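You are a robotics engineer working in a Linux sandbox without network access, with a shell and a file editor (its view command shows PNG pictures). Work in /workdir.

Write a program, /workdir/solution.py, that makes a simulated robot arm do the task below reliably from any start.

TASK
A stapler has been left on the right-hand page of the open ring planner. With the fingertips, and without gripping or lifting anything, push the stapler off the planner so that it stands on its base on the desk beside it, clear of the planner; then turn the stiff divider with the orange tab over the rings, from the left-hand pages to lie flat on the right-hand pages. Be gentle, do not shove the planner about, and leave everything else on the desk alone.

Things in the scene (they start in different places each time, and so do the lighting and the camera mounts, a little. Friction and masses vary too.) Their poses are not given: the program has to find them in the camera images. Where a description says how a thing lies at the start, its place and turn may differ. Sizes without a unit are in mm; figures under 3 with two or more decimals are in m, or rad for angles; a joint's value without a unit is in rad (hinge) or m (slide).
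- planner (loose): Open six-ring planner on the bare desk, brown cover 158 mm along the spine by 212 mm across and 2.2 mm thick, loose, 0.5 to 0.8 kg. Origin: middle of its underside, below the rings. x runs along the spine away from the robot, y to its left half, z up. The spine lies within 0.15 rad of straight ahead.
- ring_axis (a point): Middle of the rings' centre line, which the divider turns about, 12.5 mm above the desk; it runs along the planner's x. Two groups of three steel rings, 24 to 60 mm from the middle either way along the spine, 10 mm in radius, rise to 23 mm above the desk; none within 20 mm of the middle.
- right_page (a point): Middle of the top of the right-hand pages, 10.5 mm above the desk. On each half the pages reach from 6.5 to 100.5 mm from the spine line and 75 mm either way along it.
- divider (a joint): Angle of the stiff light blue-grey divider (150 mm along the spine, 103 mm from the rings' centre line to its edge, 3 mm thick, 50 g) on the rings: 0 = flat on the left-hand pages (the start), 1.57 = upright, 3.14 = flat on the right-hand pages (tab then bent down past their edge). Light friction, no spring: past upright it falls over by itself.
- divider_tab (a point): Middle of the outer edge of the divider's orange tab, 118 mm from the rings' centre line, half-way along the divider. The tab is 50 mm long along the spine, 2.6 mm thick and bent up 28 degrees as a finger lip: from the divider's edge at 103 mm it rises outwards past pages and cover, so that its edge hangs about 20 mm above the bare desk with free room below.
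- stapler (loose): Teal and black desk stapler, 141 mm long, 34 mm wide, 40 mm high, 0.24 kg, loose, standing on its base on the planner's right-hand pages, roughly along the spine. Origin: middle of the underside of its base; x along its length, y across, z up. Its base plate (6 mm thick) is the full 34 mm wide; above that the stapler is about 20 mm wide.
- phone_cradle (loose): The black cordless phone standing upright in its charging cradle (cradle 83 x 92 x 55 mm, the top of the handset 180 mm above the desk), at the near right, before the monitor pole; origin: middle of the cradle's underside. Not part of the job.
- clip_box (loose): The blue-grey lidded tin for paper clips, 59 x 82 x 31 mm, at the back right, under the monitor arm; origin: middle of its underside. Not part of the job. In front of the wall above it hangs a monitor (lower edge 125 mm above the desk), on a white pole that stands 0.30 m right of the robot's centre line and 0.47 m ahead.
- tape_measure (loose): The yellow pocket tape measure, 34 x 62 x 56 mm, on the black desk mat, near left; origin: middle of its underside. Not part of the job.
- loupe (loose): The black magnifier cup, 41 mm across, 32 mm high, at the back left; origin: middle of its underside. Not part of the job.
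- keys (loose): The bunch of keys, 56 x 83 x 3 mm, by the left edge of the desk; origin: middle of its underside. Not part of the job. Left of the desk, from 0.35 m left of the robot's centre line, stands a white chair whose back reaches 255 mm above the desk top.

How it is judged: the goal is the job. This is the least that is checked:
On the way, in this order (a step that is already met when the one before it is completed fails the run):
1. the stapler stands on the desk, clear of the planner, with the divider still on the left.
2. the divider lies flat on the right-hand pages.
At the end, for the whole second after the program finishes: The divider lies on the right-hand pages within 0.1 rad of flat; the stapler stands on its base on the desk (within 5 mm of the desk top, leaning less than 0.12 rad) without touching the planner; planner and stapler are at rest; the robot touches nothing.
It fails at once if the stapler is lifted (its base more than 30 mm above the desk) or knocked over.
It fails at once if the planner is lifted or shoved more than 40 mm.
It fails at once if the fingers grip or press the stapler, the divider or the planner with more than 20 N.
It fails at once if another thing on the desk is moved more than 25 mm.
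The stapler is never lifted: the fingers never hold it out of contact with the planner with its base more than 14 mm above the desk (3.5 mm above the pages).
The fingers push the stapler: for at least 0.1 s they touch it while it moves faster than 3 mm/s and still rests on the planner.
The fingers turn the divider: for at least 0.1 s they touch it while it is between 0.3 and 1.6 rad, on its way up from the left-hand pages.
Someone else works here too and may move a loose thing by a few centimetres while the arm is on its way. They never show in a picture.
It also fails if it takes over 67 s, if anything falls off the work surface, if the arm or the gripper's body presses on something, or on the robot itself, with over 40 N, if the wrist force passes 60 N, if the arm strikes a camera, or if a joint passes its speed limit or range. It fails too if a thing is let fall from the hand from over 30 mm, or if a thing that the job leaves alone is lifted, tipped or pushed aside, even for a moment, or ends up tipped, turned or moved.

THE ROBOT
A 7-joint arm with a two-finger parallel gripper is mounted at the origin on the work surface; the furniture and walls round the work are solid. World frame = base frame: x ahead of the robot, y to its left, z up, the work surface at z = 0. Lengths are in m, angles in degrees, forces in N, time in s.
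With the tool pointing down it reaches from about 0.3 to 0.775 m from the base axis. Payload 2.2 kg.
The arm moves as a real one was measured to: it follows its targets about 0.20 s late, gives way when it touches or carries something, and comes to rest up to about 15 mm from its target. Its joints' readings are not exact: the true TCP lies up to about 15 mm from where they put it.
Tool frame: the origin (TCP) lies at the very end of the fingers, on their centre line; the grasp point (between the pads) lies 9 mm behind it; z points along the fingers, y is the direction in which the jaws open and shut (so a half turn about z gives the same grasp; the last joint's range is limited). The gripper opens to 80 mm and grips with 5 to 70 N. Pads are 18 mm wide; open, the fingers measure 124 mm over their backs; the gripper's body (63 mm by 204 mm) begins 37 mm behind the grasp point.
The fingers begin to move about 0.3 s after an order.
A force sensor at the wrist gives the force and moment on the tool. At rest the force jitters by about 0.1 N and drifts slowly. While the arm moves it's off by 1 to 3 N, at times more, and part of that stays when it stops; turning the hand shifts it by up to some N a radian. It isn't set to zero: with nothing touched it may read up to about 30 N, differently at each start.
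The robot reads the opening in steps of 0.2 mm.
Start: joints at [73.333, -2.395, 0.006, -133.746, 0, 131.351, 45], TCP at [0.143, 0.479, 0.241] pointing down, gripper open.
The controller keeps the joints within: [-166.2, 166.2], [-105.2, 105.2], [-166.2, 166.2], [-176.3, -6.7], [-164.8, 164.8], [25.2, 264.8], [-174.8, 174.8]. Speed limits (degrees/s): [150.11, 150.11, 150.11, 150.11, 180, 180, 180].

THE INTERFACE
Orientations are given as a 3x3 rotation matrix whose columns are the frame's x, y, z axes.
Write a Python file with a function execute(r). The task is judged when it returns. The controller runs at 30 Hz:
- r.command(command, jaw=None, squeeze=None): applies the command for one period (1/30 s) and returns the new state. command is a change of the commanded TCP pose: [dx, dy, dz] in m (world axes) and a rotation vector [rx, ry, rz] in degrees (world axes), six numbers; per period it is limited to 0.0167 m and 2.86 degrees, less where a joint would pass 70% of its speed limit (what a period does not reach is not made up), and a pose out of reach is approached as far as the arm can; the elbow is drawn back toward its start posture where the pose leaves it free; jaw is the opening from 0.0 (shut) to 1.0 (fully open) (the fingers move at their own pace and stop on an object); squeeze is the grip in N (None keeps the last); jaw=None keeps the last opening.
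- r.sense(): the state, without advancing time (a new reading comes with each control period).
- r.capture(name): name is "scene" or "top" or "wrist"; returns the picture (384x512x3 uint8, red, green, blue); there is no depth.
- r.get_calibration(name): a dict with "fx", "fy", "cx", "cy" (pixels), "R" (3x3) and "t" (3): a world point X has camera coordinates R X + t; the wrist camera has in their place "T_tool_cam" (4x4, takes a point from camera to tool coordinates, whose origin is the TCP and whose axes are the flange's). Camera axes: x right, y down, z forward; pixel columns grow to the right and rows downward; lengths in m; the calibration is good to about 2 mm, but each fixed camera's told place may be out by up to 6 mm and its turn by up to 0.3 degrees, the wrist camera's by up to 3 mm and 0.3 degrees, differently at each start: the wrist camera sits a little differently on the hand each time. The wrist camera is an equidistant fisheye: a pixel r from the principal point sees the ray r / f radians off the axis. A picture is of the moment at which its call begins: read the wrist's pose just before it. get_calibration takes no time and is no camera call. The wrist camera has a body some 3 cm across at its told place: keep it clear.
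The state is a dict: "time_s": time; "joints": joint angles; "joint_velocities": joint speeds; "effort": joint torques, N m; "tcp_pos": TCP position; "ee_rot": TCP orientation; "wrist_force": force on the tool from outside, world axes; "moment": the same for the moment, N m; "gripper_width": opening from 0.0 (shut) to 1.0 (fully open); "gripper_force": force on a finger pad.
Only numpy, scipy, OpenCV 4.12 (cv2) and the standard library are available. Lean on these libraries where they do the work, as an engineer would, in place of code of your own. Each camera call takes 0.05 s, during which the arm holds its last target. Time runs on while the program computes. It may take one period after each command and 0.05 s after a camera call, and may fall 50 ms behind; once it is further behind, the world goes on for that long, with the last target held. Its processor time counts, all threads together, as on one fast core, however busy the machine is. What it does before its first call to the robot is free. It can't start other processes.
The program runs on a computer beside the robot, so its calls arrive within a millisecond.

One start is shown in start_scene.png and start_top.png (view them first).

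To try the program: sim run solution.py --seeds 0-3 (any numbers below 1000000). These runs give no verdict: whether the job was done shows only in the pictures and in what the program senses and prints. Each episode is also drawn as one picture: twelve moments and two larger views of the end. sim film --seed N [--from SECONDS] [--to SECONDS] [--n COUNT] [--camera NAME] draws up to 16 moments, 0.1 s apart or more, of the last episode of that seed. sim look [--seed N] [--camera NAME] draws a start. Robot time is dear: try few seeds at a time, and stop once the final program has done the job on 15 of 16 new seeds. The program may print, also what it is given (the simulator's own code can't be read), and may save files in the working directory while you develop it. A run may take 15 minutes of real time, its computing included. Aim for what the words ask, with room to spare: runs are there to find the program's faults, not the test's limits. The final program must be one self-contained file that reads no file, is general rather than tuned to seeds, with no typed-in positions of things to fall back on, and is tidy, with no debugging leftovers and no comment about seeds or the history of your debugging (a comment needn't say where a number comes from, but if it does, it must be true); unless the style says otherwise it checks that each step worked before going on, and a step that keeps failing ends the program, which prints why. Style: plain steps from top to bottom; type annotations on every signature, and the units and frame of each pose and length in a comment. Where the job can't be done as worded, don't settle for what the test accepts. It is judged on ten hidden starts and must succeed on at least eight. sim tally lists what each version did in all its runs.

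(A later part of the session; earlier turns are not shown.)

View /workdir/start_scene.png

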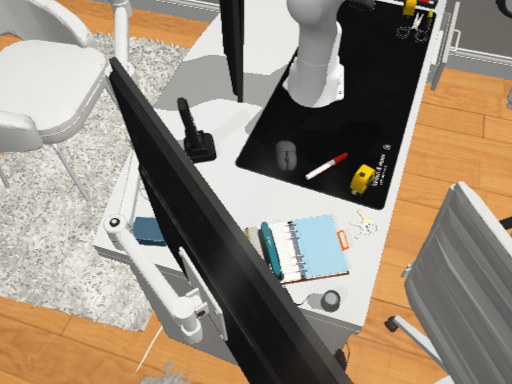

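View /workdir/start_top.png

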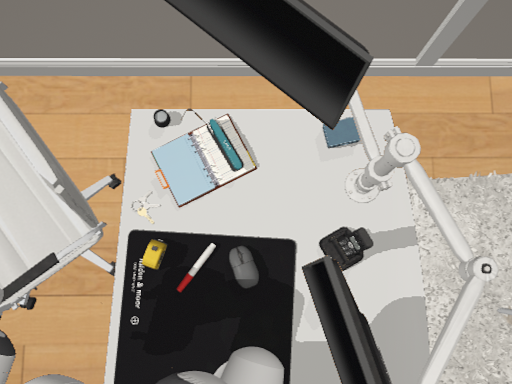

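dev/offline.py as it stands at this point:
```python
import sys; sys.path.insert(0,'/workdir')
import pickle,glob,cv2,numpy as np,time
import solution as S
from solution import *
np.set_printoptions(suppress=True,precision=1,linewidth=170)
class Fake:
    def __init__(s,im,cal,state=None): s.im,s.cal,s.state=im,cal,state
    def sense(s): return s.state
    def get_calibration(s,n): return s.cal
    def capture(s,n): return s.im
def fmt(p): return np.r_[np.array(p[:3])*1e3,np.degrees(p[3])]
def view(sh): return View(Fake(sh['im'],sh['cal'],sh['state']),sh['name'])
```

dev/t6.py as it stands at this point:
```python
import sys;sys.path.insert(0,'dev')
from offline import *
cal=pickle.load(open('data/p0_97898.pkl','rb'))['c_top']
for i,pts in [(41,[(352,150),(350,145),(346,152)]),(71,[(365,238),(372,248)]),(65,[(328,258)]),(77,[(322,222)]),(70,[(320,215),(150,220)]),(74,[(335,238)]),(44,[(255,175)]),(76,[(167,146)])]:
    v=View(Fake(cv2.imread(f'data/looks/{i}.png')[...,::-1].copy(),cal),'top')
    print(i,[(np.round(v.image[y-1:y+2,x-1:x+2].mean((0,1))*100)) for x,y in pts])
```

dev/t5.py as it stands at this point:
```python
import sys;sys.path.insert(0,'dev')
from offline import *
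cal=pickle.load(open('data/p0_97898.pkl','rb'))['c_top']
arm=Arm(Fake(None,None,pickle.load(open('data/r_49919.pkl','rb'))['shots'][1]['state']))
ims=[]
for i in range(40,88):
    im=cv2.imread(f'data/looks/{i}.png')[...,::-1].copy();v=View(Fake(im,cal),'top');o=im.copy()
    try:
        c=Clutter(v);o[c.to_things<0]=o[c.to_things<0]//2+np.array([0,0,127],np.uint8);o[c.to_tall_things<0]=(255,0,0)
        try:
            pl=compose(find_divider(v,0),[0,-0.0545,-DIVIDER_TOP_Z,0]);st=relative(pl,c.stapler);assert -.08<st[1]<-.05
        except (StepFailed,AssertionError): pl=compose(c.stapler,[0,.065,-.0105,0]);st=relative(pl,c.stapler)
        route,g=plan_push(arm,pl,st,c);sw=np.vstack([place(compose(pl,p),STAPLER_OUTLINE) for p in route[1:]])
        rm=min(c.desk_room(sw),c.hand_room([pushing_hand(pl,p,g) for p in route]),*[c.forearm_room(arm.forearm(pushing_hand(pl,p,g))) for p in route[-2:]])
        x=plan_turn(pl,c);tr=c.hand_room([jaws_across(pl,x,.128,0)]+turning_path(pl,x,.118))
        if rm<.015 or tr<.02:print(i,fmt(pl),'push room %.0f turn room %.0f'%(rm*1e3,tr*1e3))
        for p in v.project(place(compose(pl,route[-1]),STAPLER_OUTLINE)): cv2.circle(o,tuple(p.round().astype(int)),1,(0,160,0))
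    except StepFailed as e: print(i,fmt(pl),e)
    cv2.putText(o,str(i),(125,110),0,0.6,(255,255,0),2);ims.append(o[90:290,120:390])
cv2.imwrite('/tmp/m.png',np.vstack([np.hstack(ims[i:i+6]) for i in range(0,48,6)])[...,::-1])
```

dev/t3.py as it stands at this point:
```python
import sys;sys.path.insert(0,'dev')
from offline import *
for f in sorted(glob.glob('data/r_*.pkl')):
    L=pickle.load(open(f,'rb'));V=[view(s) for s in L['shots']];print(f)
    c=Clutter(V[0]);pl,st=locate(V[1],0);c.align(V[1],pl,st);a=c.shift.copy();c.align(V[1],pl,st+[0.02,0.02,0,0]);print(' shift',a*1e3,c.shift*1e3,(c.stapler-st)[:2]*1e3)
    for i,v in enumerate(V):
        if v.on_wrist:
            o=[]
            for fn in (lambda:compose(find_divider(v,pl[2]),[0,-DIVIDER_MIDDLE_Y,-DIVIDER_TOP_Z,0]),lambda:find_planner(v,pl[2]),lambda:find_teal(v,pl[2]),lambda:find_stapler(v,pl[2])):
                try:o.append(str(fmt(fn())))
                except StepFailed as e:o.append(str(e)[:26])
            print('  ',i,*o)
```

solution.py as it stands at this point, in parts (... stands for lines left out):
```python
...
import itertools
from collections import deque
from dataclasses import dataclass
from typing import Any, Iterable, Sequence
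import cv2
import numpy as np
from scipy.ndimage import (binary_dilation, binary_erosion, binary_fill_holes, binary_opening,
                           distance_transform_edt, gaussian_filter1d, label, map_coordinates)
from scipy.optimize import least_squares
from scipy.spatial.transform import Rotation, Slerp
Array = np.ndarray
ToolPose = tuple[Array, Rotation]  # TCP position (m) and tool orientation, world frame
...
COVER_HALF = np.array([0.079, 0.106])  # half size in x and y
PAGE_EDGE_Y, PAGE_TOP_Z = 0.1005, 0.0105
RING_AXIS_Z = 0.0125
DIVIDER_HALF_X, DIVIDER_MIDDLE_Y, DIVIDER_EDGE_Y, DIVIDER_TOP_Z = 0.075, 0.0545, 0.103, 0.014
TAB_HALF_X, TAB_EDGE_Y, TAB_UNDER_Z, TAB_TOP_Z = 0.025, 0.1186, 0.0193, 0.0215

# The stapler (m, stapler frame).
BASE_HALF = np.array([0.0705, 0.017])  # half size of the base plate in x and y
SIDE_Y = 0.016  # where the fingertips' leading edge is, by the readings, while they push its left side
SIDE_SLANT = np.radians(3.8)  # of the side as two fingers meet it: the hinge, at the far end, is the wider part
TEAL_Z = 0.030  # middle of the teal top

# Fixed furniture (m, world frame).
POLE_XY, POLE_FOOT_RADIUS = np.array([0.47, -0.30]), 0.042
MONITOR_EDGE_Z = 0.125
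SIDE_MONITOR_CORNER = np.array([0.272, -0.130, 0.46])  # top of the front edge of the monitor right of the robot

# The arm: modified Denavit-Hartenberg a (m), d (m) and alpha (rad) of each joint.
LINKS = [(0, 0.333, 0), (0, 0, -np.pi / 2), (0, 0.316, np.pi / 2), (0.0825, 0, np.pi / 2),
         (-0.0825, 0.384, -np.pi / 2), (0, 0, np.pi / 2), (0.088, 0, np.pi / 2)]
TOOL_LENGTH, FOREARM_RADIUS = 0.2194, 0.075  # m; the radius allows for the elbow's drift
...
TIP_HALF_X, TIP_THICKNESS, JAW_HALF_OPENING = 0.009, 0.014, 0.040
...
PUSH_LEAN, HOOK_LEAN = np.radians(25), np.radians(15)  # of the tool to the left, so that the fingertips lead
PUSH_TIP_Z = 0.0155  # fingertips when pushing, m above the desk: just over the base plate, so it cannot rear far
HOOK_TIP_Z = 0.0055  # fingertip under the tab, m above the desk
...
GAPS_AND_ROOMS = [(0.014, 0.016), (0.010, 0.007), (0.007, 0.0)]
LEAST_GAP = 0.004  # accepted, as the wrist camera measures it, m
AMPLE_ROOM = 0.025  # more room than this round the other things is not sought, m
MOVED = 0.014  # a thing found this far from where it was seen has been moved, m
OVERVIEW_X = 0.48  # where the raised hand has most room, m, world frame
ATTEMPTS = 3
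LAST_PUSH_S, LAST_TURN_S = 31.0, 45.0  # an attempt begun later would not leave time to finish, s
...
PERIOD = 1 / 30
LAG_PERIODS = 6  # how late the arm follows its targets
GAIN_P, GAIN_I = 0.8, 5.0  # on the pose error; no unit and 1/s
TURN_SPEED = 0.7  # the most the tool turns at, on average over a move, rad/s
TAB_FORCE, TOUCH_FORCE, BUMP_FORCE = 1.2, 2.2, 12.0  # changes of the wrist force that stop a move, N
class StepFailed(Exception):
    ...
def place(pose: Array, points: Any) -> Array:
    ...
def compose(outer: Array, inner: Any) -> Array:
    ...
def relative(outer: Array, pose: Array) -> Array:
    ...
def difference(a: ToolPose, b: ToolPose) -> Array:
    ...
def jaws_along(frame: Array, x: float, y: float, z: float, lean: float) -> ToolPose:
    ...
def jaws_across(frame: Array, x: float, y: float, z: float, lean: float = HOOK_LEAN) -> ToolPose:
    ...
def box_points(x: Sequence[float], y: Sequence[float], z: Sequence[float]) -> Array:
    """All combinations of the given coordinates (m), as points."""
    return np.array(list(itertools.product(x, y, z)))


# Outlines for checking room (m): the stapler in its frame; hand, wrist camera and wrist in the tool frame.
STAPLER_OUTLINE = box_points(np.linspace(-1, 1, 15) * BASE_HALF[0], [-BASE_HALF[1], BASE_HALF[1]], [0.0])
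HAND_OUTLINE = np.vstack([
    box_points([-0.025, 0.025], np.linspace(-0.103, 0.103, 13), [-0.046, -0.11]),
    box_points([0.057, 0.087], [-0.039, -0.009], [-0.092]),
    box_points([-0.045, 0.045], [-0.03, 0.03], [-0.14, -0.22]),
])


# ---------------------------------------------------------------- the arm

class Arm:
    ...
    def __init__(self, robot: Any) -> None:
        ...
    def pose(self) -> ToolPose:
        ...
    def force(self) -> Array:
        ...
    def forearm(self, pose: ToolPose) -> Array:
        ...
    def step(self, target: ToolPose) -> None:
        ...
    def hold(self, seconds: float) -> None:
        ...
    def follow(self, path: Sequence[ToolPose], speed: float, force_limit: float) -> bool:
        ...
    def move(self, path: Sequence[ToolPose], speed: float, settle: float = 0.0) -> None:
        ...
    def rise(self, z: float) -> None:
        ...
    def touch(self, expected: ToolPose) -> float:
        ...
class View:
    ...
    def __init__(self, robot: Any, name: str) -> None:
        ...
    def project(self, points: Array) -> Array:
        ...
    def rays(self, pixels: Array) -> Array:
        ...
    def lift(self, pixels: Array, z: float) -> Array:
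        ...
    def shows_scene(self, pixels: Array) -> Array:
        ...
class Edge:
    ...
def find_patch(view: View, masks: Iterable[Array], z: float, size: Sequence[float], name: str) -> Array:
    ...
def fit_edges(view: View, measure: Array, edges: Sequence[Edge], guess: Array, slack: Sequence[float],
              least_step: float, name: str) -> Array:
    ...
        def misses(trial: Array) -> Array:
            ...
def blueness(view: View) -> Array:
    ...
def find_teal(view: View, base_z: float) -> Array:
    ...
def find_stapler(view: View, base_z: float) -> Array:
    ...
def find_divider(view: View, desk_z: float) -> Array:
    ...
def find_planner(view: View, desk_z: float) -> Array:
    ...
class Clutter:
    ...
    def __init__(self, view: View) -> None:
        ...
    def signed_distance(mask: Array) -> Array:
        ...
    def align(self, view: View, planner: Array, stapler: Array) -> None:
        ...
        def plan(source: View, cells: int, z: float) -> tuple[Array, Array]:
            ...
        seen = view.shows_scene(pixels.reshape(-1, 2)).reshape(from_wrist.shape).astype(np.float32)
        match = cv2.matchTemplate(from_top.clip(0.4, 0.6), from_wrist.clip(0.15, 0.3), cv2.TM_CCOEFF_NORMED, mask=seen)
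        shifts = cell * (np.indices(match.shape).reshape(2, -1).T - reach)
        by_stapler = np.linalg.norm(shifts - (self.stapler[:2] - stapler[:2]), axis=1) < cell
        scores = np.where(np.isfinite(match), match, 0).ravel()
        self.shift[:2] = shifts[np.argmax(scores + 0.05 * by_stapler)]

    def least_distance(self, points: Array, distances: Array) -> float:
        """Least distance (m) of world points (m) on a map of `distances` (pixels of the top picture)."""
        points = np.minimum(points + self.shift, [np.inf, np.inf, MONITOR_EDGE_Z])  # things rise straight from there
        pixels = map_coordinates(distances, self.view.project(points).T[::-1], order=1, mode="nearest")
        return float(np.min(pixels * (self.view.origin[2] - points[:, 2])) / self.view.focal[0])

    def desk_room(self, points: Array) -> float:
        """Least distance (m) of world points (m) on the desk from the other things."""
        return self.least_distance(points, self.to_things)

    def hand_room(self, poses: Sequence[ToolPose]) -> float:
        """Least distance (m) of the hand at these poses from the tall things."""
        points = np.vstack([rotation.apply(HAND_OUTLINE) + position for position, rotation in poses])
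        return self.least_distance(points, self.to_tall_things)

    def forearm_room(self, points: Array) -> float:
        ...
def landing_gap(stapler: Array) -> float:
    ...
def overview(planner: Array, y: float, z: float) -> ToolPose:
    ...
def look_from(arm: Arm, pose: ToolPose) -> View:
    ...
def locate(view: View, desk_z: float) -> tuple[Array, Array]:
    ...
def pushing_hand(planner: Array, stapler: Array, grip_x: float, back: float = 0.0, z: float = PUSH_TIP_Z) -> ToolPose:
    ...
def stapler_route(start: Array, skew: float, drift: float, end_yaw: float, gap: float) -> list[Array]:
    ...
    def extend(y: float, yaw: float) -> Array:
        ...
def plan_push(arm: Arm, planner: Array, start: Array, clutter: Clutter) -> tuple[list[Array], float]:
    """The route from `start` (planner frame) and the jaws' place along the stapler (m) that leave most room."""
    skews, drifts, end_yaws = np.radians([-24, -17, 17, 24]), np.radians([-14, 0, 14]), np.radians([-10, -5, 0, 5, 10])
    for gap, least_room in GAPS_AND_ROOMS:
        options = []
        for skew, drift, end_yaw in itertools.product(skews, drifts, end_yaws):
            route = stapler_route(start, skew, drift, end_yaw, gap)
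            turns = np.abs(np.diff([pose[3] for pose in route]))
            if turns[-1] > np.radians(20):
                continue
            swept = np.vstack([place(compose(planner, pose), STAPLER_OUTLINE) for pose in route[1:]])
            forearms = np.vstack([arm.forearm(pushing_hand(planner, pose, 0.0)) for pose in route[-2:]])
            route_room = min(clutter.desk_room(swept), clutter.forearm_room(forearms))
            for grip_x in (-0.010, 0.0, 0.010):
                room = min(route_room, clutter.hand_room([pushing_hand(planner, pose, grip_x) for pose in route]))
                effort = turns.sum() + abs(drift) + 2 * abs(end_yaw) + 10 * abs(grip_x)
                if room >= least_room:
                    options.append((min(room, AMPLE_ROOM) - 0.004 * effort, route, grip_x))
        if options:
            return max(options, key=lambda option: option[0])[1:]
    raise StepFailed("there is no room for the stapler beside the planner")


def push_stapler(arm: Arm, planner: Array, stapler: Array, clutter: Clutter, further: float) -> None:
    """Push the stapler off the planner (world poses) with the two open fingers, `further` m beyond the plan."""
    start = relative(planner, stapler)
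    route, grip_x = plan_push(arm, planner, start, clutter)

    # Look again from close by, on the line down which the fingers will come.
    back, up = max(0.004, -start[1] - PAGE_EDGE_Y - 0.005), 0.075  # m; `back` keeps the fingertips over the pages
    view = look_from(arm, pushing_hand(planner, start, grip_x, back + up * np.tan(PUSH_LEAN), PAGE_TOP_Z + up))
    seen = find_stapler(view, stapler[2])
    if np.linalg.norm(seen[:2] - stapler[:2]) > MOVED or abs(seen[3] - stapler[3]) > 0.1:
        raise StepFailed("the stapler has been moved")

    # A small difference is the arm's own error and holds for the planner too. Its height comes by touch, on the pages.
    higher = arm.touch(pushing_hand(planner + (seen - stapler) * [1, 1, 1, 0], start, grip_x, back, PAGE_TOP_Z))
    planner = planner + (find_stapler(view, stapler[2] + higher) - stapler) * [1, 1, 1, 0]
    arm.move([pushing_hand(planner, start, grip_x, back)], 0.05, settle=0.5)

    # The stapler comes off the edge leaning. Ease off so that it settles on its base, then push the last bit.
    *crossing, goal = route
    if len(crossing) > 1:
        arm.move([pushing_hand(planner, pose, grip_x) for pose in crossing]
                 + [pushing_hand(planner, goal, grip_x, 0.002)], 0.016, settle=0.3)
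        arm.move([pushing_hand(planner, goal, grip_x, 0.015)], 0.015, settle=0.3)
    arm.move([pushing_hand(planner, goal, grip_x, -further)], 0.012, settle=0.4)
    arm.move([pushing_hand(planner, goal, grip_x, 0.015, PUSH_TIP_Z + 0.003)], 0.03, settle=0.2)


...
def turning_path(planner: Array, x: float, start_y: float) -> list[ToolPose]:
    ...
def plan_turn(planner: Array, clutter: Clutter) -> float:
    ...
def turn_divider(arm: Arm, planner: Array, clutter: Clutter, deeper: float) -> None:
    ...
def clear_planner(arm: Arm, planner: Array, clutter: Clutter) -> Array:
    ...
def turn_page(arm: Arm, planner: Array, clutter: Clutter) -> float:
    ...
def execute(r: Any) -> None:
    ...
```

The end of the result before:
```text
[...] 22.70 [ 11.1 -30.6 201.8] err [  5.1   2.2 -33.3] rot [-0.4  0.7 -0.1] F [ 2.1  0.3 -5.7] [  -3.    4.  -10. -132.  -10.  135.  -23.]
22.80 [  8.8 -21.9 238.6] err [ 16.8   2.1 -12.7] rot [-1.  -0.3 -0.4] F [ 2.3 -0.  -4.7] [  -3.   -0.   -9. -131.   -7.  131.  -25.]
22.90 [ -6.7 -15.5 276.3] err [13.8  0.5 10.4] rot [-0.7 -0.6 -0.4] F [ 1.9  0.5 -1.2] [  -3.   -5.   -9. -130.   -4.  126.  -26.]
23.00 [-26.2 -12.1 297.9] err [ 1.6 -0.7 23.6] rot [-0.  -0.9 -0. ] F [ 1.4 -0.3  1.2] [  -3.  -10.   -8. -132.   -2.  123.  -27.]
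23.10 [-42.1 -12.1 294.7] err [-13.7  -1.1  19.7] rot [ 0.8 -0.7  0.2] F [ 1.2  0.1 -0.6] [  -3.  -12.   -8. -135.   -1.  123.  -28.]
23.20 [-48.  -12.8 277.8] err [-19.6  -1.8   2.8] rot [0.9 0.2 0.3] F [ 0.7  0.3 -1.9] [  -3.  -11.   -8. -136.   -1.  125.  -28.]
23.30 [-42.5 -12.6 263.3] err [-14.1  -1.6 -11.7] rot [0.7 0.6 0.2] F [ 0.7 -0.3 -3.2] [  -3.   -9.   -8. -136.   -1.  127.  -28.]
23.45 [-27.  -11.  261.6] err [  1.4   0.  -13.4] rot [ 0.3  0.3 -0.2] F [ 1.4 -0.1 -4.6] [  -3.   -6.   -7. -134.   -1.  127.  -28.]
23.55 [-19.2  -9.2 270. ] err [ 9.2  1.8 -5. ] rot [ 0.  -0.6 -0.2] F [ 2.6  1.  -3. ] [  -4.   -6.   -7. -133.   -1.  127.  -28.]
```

```bash
cd /workdir && cat > dev/t7.py <<'EOF'
import sys;sys.path.insert(0,'dev')
from offline import *
L=pickle.load(open('data/r_95798.pkl','rb'))
v=view(L['shots'][0]);P=lambda x,y:np.array([x/3.5+120,y/3.5])
cv2.imwrite('/tmp/a.png',cv2.resize(L['shots'][0]['im'][:260,120:440,::-1],None,fx=3.5,fy=3.5,interpolation=cv2.INTER_CUBIC))
c=Clutter(v);c.shift[:2]=[-.014,.020]
log=L['log'];ts=np.array([x[0]['time_s'] for x in log])
def avg(t,k): i=np.searchsorted(ts,t);return np.mean([x[0][k] for x in log[i-2:i+3]],0)
f0,m0=avg(16.0,'wrist_force'),avg(16.0,'moment')
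for t in [16.5,17,17.5,18.4,18.8,19.3,19.8,20.5,20.9,21.2,21.5,21.7,21.9,22.0,22.1,22.2]:
    s=log[np.searchsorted(ts,t)][0];R=Rotation.from_matrix(s['ee_rot']);p=s['tcp_pos']
    f=avg(t,'wrist_force')-f0;m=avg(t,'moment')-m0
    print(t,round(1e3*c.hand_room([(p,R)])),(R.apply([[0,.103,-.046],[0,.103,-.11]])+p+c.shift).ravel()*1e3,'F',f,'Ftool',R.inv().apply(f),'Mtool*1000',R.inv().apply(m)*1e3)
EOF
python3 dev/t7.py
```

View /tmp/a.png

```text
16.5 -2 [ 572.6 -209.7   65.8  583.  -184.7  123.7] F [-0.3  0.3 -0.3] Ftool [ 0.3 -0.4  0.2] Mtool*1000 [81.7 99.8  2. ]
17 0 [ 572.  -214.2   65.5  583.1 -189.5  123.5] F [-0.4  0.7 -0.9] Ftool [ 0.9 -0.6  0.6] Mtool*1000 [210.5 117.3  -4.3]
17.5 1 [ 572.2 -214.5   65.5  583.2 -189.8  123.5] F [-1.3 -0.2 -1.7] Ftool [ 0.  -1.1  1.9] Mtool*1000 [293.   -9.7  92. ]
18.4 -2 [ 580.2 -195.5   64.6  591.  -170.9  122.7] F [-2.9  4.5 -2.5] Ftool [ 3.8 -4.4  1.1] Mtool*1000 [ 571.4  337.5 -258.1]
18.8 -2 [ 578.8 -197.8   64.5  589.9 -173.2  122.6] F [-4.7  9.5 -4.3] Ftool [ 8.  -8.1  1. ] Mtool*1000 [ 984.8  820.  -550.3]
19.3 6 [ 570.3 -220.4   66.6  581.9 -195.5  124.4] F [-9.   3.6 -1.4] Ftool [ 0.  -9.7  1.5] Mtool*1000 [1123.    37.7  171. ]
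19.8 6 [ 571.1 -219.7   66.7  582.1 -194.8  124.7] F [-8.2  0.9 -1.5] Ftool [-1.6 -7.8  2.4] Mtool*1000 [1052.8 -104.3  293.3]
20.5 -2 [ 573.4 -212.9   65.8  584.1 -188.3  123.9] F [-7.9 -7.2 -4.6] Ftool [-6.9 -4.4  8.3] Mtool*1000 [1185.9 -777.5  563.5]
20.9 3 [ 586.8 -182.3   73.4  596.5 -157.5  131.5] F [-4.8  5.7 -4.7] Ftool [ 5.1 -6.6  2.8] Mtool*1000 [1060.1  563.4 -283.1]
21.2 4 [ 581.9 -184.    84.4  593.6 -158.8  142. ] F [-10.3  10.7  -9.4] Ftool [  9.4 -13.6   6.2] Mtool*1000 [2381.6 1250.9 -627.2]
21.5 5 [ 578.7 -181.5  116.3  590.8 -157.3  174.2] F [-18.8  11.2  -8.5] Ftool [  5.7 -21.7   7. ] Mtool*1000 [4047.   879.4 -237.7]
21.7 3 [ 582.6 -176.3  135.4  593.2 -153.1  194.1] F [-17.    9.4  -8. ] Ftool [  4.5 -19.4   6.8] Mtool*1000 [3769.6  735.9 -220.7]
21.9 3 [ 585.5 -172.2  151.8  594.7 -152.2  211.9] F [-12.2   8.   -7.6] Ftool [  4.6 -14.4   6.4] Mtool*1000 [2936.2  498.7 -207.5]
22.0 4 [ 588.3 -168.5  173.5  596.1 -150.8  234.5] F [-8.7  5.8 -6. ] Ftool [  3.2 -10.4   5.2] Mtool*1000 [2028.5  194.2 -138.6]
22.1 4 [ 591.5 -164.2  207.4  597.  -148.9  269.3] F [-2.4  0.6 -2.1] Ftool [-0.  -2.5  2.1] Mtool*1000 [ 629.7 -233.   -48.2]
22.2 6 [ 591.8 -161.1  247.5  594.6 -148.3  310.1] F [ 1.  -1.2  2.9] Ftool [-1.2  1.5 -2.6] Mtool*1000 [ -85.8 -492.4  -40.2]
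```

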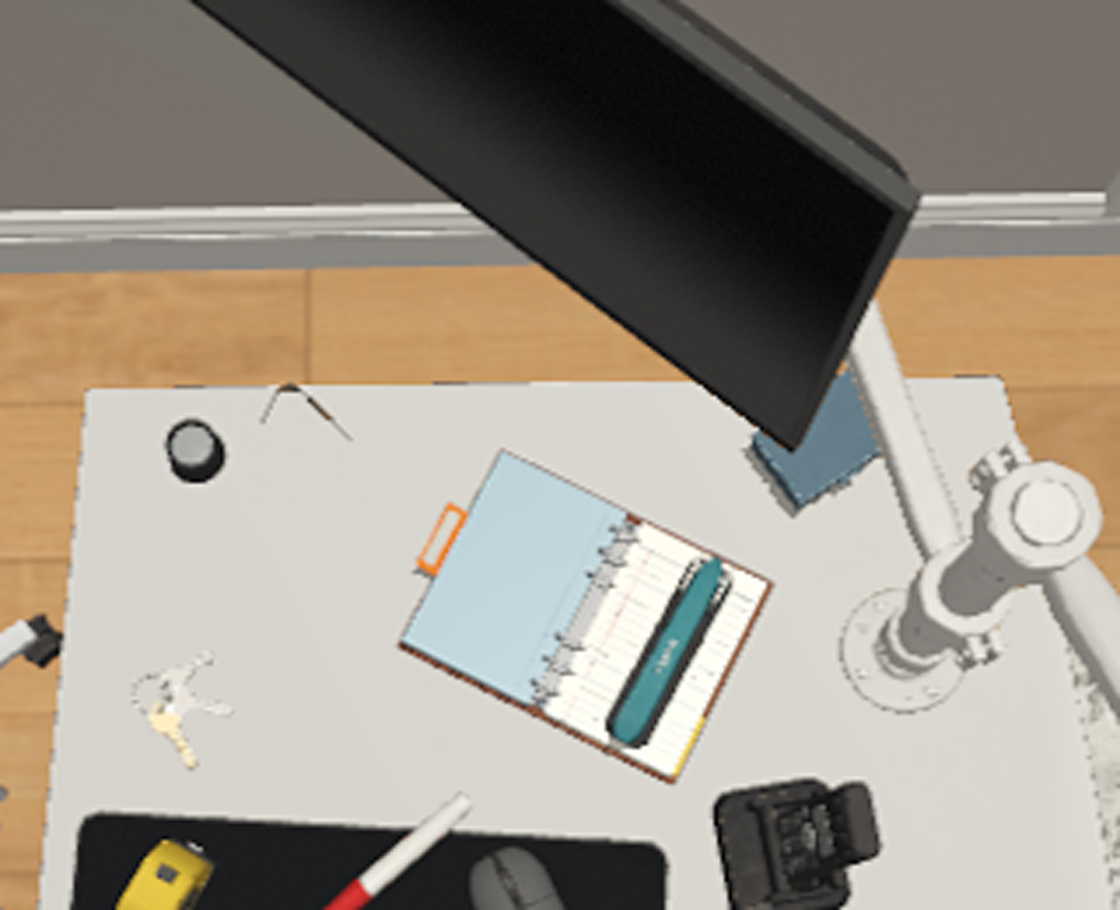

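```bash
cd /workdir && cat > dev/t8.py <<'EOF'
import sys;sys.path.insert(0,'dev')
from offline import *
L=pickle.load(open('data/r_95798.pkl','rb'))
v=view(L['shots'][0]);c=Clutter(v);c.shift[:2]=[-.014,.020]
pl,st=[e[2] for e in L['ev'] if e[0]=='locate'][0];st=relative(pl,st)
for lean in (25,32,38):
  S.PUSH_LEAN=np.radians(lean)
  res=[]
  for sk,dr,ey in itertools.product([-24,-20,-17,17,20,24],[-14,-7,0,4,7,10,14],[-10,-5,0,5,10]):
    r=stapler_route(st,*np.radians([sk,dr,ey]),.007)
    if abs(sk-ey)>20.1: continue
    d=c.desk_room(np.vstack([place(compose(pl,p),STAPLER_OUTLINE) for p in r[1:]]))
    for g in (-.015,-.01,-.005,0,.005,.01):
        h=c.hand_room([pushing_hand(pl,p,g) for p in r]);res.append((min(d,h)*1e3,sk,dr,ey,g*1e3,d*1e3,h*1e3))
  print(lean);print(np.array(sorted(res)[::-1][:5]))
S.PUSH_LEAN=np.radians(25)
r=stapler_route(st,*np.radians([17,14,0]),.007)
o=L['shots'][0]['im'].copy();o[c.to_tall_things<0]=o[c.to_tall_things<0]//2+np.array([120,0,0],np.uint8)
k=6;o=cv2.resize(o,None,fx=k,fy=k,interpolation=cv2.INTER_NEAREST)
p,R=pushing_hand(pl,r[-1],0);pts=np.minimum(R.apply(HAND_OUTLINE)+p+c.shift,[9,9,.125])
for q in v.project(pts): cv2.circle(o,tuple(((q+.5)*k).astype(int)),3,(0,0,255),-1)
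for q in v.project(place(compose(pl,r[-1]),STAPLER_OUTLINE)+c.shift): cv2.circle(o,tuple(((q+.5)*k).astype(int)),3,(0,200,0),-1)
cv2.imwrite('/tmp/a.png',o[100*k:270*k,230*k:410*k,::-1])
EOF
python3 dev/t8.py
```

View /tmp/a.png

```text
25
[[ 4.5 17.   7.   0.  10.   4.5  5.9]
 [ 3.9 17.  10.   0.  10.   7.6  3.9]
 [ 3.8 17.  10.   0.   5.   7.6  3.8]
 [ 3.7 20.   7.   0.  10.   6.7  3.7]
 [ 3.5 17.  10.   5.   5.   7.8  3.5]]
32
[[  6.3  17.   10.    0.  -15.    7.6   6.3]
 [  6.1  17.   10.   10.   10.    6.1   6.1]
 [  5.8  17.   10.    0.  -10.    7.6   5.8]
 [  5.4  17.   10.    5.    0.    7.8   5.4]
 [  5.4  17.   10.    0.   -5.    7.6   5.4]]
38
[[  8.5  17.   14.    5.   -5.   11.3   8.5]
 [  8.   20.   10.   10.    5.    8.8   8. ]
 [  7.8  17.   14.   10.    5.   11.9   7.8]
 [  7.8  17.   10.    5.    0.    7.8   9.9]
 [  7.7  17.   14.    0.  -15.    7.7   9.2]]
```

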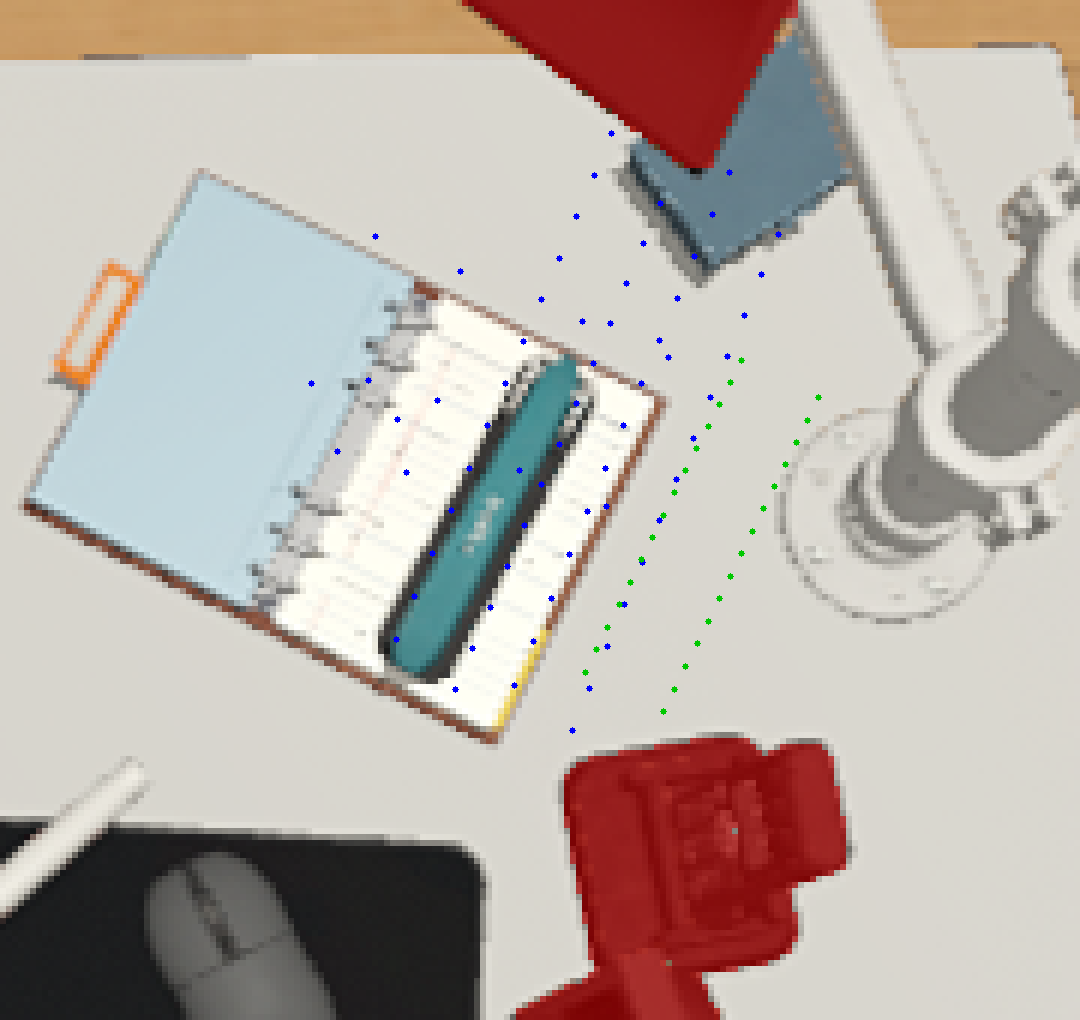

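```bash
cd /workdir && cp solution.py dev/v7.py && python3 - <<'EOF'
p='solution.py'
s=open(p).read()
def rep(a,b):
    global s
    assert s.count(a)==1,a
    s=s.replace(a,b)
rep('''    box_points([-0.025, 0.025], np.linspace(-0.103, 0.103, 13), [-0.046, -0.11]),
''','''    box_points([-0.025, 0.025], np.linspace(-0.103, 0.103, 13), [-0.046, -0.11]),
    box_points(np.linspace(-0.025, 0.025, 5), [-0.103, 0.103], np.linspace(-0.046, -0.11, 4)),
''')
rep('''    def least_distance(self, points: Array, distances: Array) -> float:
        """Least distance (m) of world points (m) on a map of `distances` (pixels of the top picture)."""
''','''    def look_up(self, points: Array, distances: Array) -> Array:
        """Distances (m) of world points (m) on a map of `distances` (pixels of the top picture)."""
''')
rep('''        return float(np.min(pixels * (self.view.origin[2] - points[:, 2])) / self.view.focal[0])
''','''        return pixels * (self.view.origin[2] - points[:, 2]) / self.view.focal[0]
''')
rep('''        return self.least_distance(points, self.to_things)
''','''        return float(self.look_up(points, self.to_things).min())
''')
rep('''        return self.least_distance(points, self.to_tall_things)
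''','''        # Between the cradle's rim and the monitor's edge only the slimmer handset is in the way. Higher, keep a margin.
        heights = [CRADLE_TOP_Z + 0.005, CRADLE_TOP_Z + 0.010, MONITOR_EDGE_Z - 0.020, MONITOR_EDGE_Z - 0.010]
        allowance = np.interp(points[:, 2], heights, [0.0, 0.008, 0.008, -0.006])  # m
        return float(np.min(self.look_up(points, self.to_tall_things) + allowance))
''')
rep('''# Fixed furniture (m, world frame).
''','''CRADLE_TOP_Z = 0.055  # of the phone's cradle, m above the desk

# Fixed furniture (m, world frame).
''')
rep('''    skews, drifts, end_yaws = np.radians([-24, -17, 17, 24]), np.radians([-14, 0, 14]), np.radians([-10, -5, 0, 5, 10])
''','''    skews, end_yaws = np.radians([-24, -17, 17, 24]), np.radians([-10, -5, 0, 5, 10])
    drifts = np.radians([-14, -7, 0, 7, 14])
''')
rep('''    view = look_from(arm, pushing_hand(planner, start, grip_x, back + up * np.tan(PUSH_LEAN), PAGE_TOP_Z + up))
''','''    above = pushing_hand(planner, start, grip_x, back + up * np.tan(PUSH_LEAN), PAGE_TOP_Z + up)
    view = look_from(arm, above)
''')
rep('''    arm.move([pushing_hand(planner, goal, grip_x, 0.015, PUSH_TIP_Z + 0.003)], 0.03, settle=0.2)
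''','''
    # Let go, and leave by the way the hand came in.
    arm.move([pushing_hand(planner, goal, grip_x, 0.015, PUSH_TIP_Z + 0.003)], 0.03, settle=0.2)
    arm.move([above], 0.08)
''')
open(p,'w').write(s)
EOF
for i in 100 101 102 103 105 106 107; do f=$(sim look --seed $i --camera top | grep -o '/workdir.*png'); cp $f data/looks/$i.png; done
cat > dev/t9.py <<'EOF'
import sys;sys.path.insert(0,'dev')
from offline import *
cal=pickle.load(open('data/p0_97898.pkl','rb'))['c_top']
arm=Arm(Fake(None,None,pickle.load(open('data/r_49919.pkl','rb'))['shots'][1]['state']))
def seg(c,a,b):
    s=Slerp([0,1],Rotation.concatenate([a[1],b[1]]))
    ps=[(a[0]+(b[0]-a[0])*u,s(u)) for u in np.linspace(0,1,9)]
    return round(1e3*c.hand_room(ps))
def case(name,c,pl,st):
    t=time.process_time()
    try: route,g=plan_push(arm,pl,st,c)
    except StepFailed as e: print(name,fmt(pl),e);return
    t=time.process_time()-t
    sw=np.vstack([place(compose(pl,p),STAPLER_OUTLINE) for p in route[1:]])
    hs=[pushing_hand(pl,p,g) for p in route];above=pushing_hand(pl,st,g,.004+.075*np.tan(PUSH_LEAN),.0855);off=pushing_hand(pl,route[-1],g,.015,.0185)
    ov=overview(pl,-.02,.255);lk=jaws_across(pl,-.03,.085,.105);x=plan_turn(pl,c);tp=turning_path(pl,x,.118);fin=jaws_across(pl,-.02,.05,.22,0.)
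    r=dict(desk=round(1e3*c.desk_room(sw)),push=min(seg(c,a,b) for a,b in zip(hs,hs[1:])),inn=seg(c,overview(pl,.01,.245),above),off=seg(c,hs[-1],off),out=seg(c,off,above),up=seg(c,above,ov),toturn=seg(c,ov,lk),turn=round(1e3*c.hand_room(tp)),fin=seg(c,tp[-1],fin))
    if min(r.values())<16: print(name,fmt(pl),'gap %.0f'%(1e3*landing_gap(route[-1])),np.degrees([route[1][3],route[-1][3]]),g,r,'%.2fs'%t)
for i in [*range(40,88),*range(100,108)]:
    v=View(Fake(cv2.imread(f'data/looks/{i}.png')[...,::-1].copy(),cal),'top');c=Clutter(v)
    try:
        pl=compose(find_divider(v,0),[0,-0.0545,-DIVIDER_TOP_Z,0]);st=relative(pl,c.stapler);assert -.08<st[1]<-.05
    except (StepFailed,AssertionError): pl=compose(c.stapler,[0,.065,-.0105,0]);st=relative(pl,c.stapler)
    case(i,c,pl,st)
for f in sorted(glob.glob('data/r_*.pkl')):
    L=pickle.load(open(f,'rb'))
    try:
        c=Clutter(view(L['shots'][0]));w=view(L['shots'][1]);pl,s=locate(w,0.);c.align(w,pl,s)
    except Exception as e: print(f,'skip',e);continue
    case(f,c,pl,relative(pl,s))
EOF
python3 dev/t9.py
```

```text
44 [458.  -67.7   0.  -14. ] gap 10 [17.  0.] 0.0 {'desk': 17, 'push': 14, 'inn': 57, 'off': 14, 'out': 21, 'up': 45, 'toturn': 45, 'turn': 59, 'fin': 55} 0.28s
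57 [449.6  63.8   0.   -0.7] there is no room for the stapler beside the planner
59 [436.5 -26.1  -0.   -0.1] gap 7 [17.  0.] 0.0 {'desk': 15, 'push': 13, 'inn': 84, 'off': 24, 'out': 34, 'up': 66, 'toturn': 66, 'turn': 55, 'fin': 49} 0.41s
64 [433.3 -53.8   0.   -6.1] gap 7 [-17. -10.] 0.0 {'desk': 8, 'push': 40, 'inn': 79, 'off': 40, 'out': 49, 'up': 63, 'toturn': 63, 'turn': 51, 'fin': 50} 0.43s
70 [490.7 134.1   0.   23.1] gap 14 [-17.   0.] 0.0 {'desk': 55, 'push': 99, 'inn': 59, 'off': 121, 'out': 59, 'up': 59, 'toturn': 13, 'turn': 23, 'fin': 64} 0.14s
72 [474.2 -46.3   0.    0.5] gap 10 [17. 10.] 0.01 {'desk': 9, 'push': 7, 'inn': 55, 'off': 12, 'out': 12, 'up': 50, 'toturn': 50, 'turn': 64, 'fin': 58} 0.28s
73 [447.6 -49.9  -0.  -23. ] gap 10 [17.  0.] 0.0 {'desk': 14, 'push': 22, 'inn': 46, 'off': 22, 'out': 22, 'up': 37, 'toturn': 37, 'turn': 32, 'fin': 32} 0.26s
80 [467.2 -78.    0.   -0.7] gap 10 [-17. -10.] -0.01 {'desk': 9, 'push': 10, 'inn': 33, 'off': 21, 'out': 23, 'up': 16, 'toturn': 16, 'turn': 53, 'fin': 53} 0.28s
87 [504.6 -37.    0.   10.2] gap 10 [17. 10.] 0.0 {'desk': 10, 'push': 15, 'inn': 64, 'off': 15, 'out': 26, 'up': 37, 'toturn': 37, 'turn': 27, 'fin': 27} 0.29s
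102 [510.9 -61.1   0.  -19.7] gap 9 [24. 10.] -0.01 {'desk': 9, 'push': 8, 'inn': 58, 'off': 8, 'out': 19, 'up': 58, 'toturn': 63, 'turn': 44, 'fin': 44} 0.28s
104 [500.8 -89.7   0.  -28. ] gap 7 [17. 10.] 0.01 {'desk': 4, 'push': 3, 'inn': 32, 'off': 3, 'out': 8, 'up': 32, 'toturn': 48, 'turn': 44, 'fin': 44} 0.42s
data/r_54537.pkl [ 507.5 -114.3    6.7  -19.9] gap 7 [17.  5.] -0.01 {'desk': 4, 'push': 6, 'inn': 40, 'off': 6, 'out': 6, 'up': 35, 'toturn': 35, 'turn': 34, 'fin': 34} 0.44s
data/r_65468.pkl [ 504.3 -112.6    4.6   -0.2] gap 7 [-17.   0.] -0.01 {'desk': 7, 'push': 5, 'inn': 55, 'off': 12, 'out': 17, 'up': 38, 'toturn': 38, 'turn': 47, 'fin': 47} 0.43s
data/r_66373.pkl [503.3  97.9   4.   24.6] gap 14 [-17.   0.] 0.0 {'desk': 56, 'push': 101, 'inn': 53, 'off': 122, 'out': 62, 'up': 62, 'toturn': 11, 'turn': 22, 'fin': 65} 0.15s
data/r_95798.pkl [508.4 -95.5   6.7 -27.6] gap 7 [17.  0.] -0.01 {'desk': 4, 'push': 9, 'inn': 44, 'off': 11, 'out': 11, 'up': 44, 'toturn': 50, 'turn': 44, 'fin': 44} 0.44s
```

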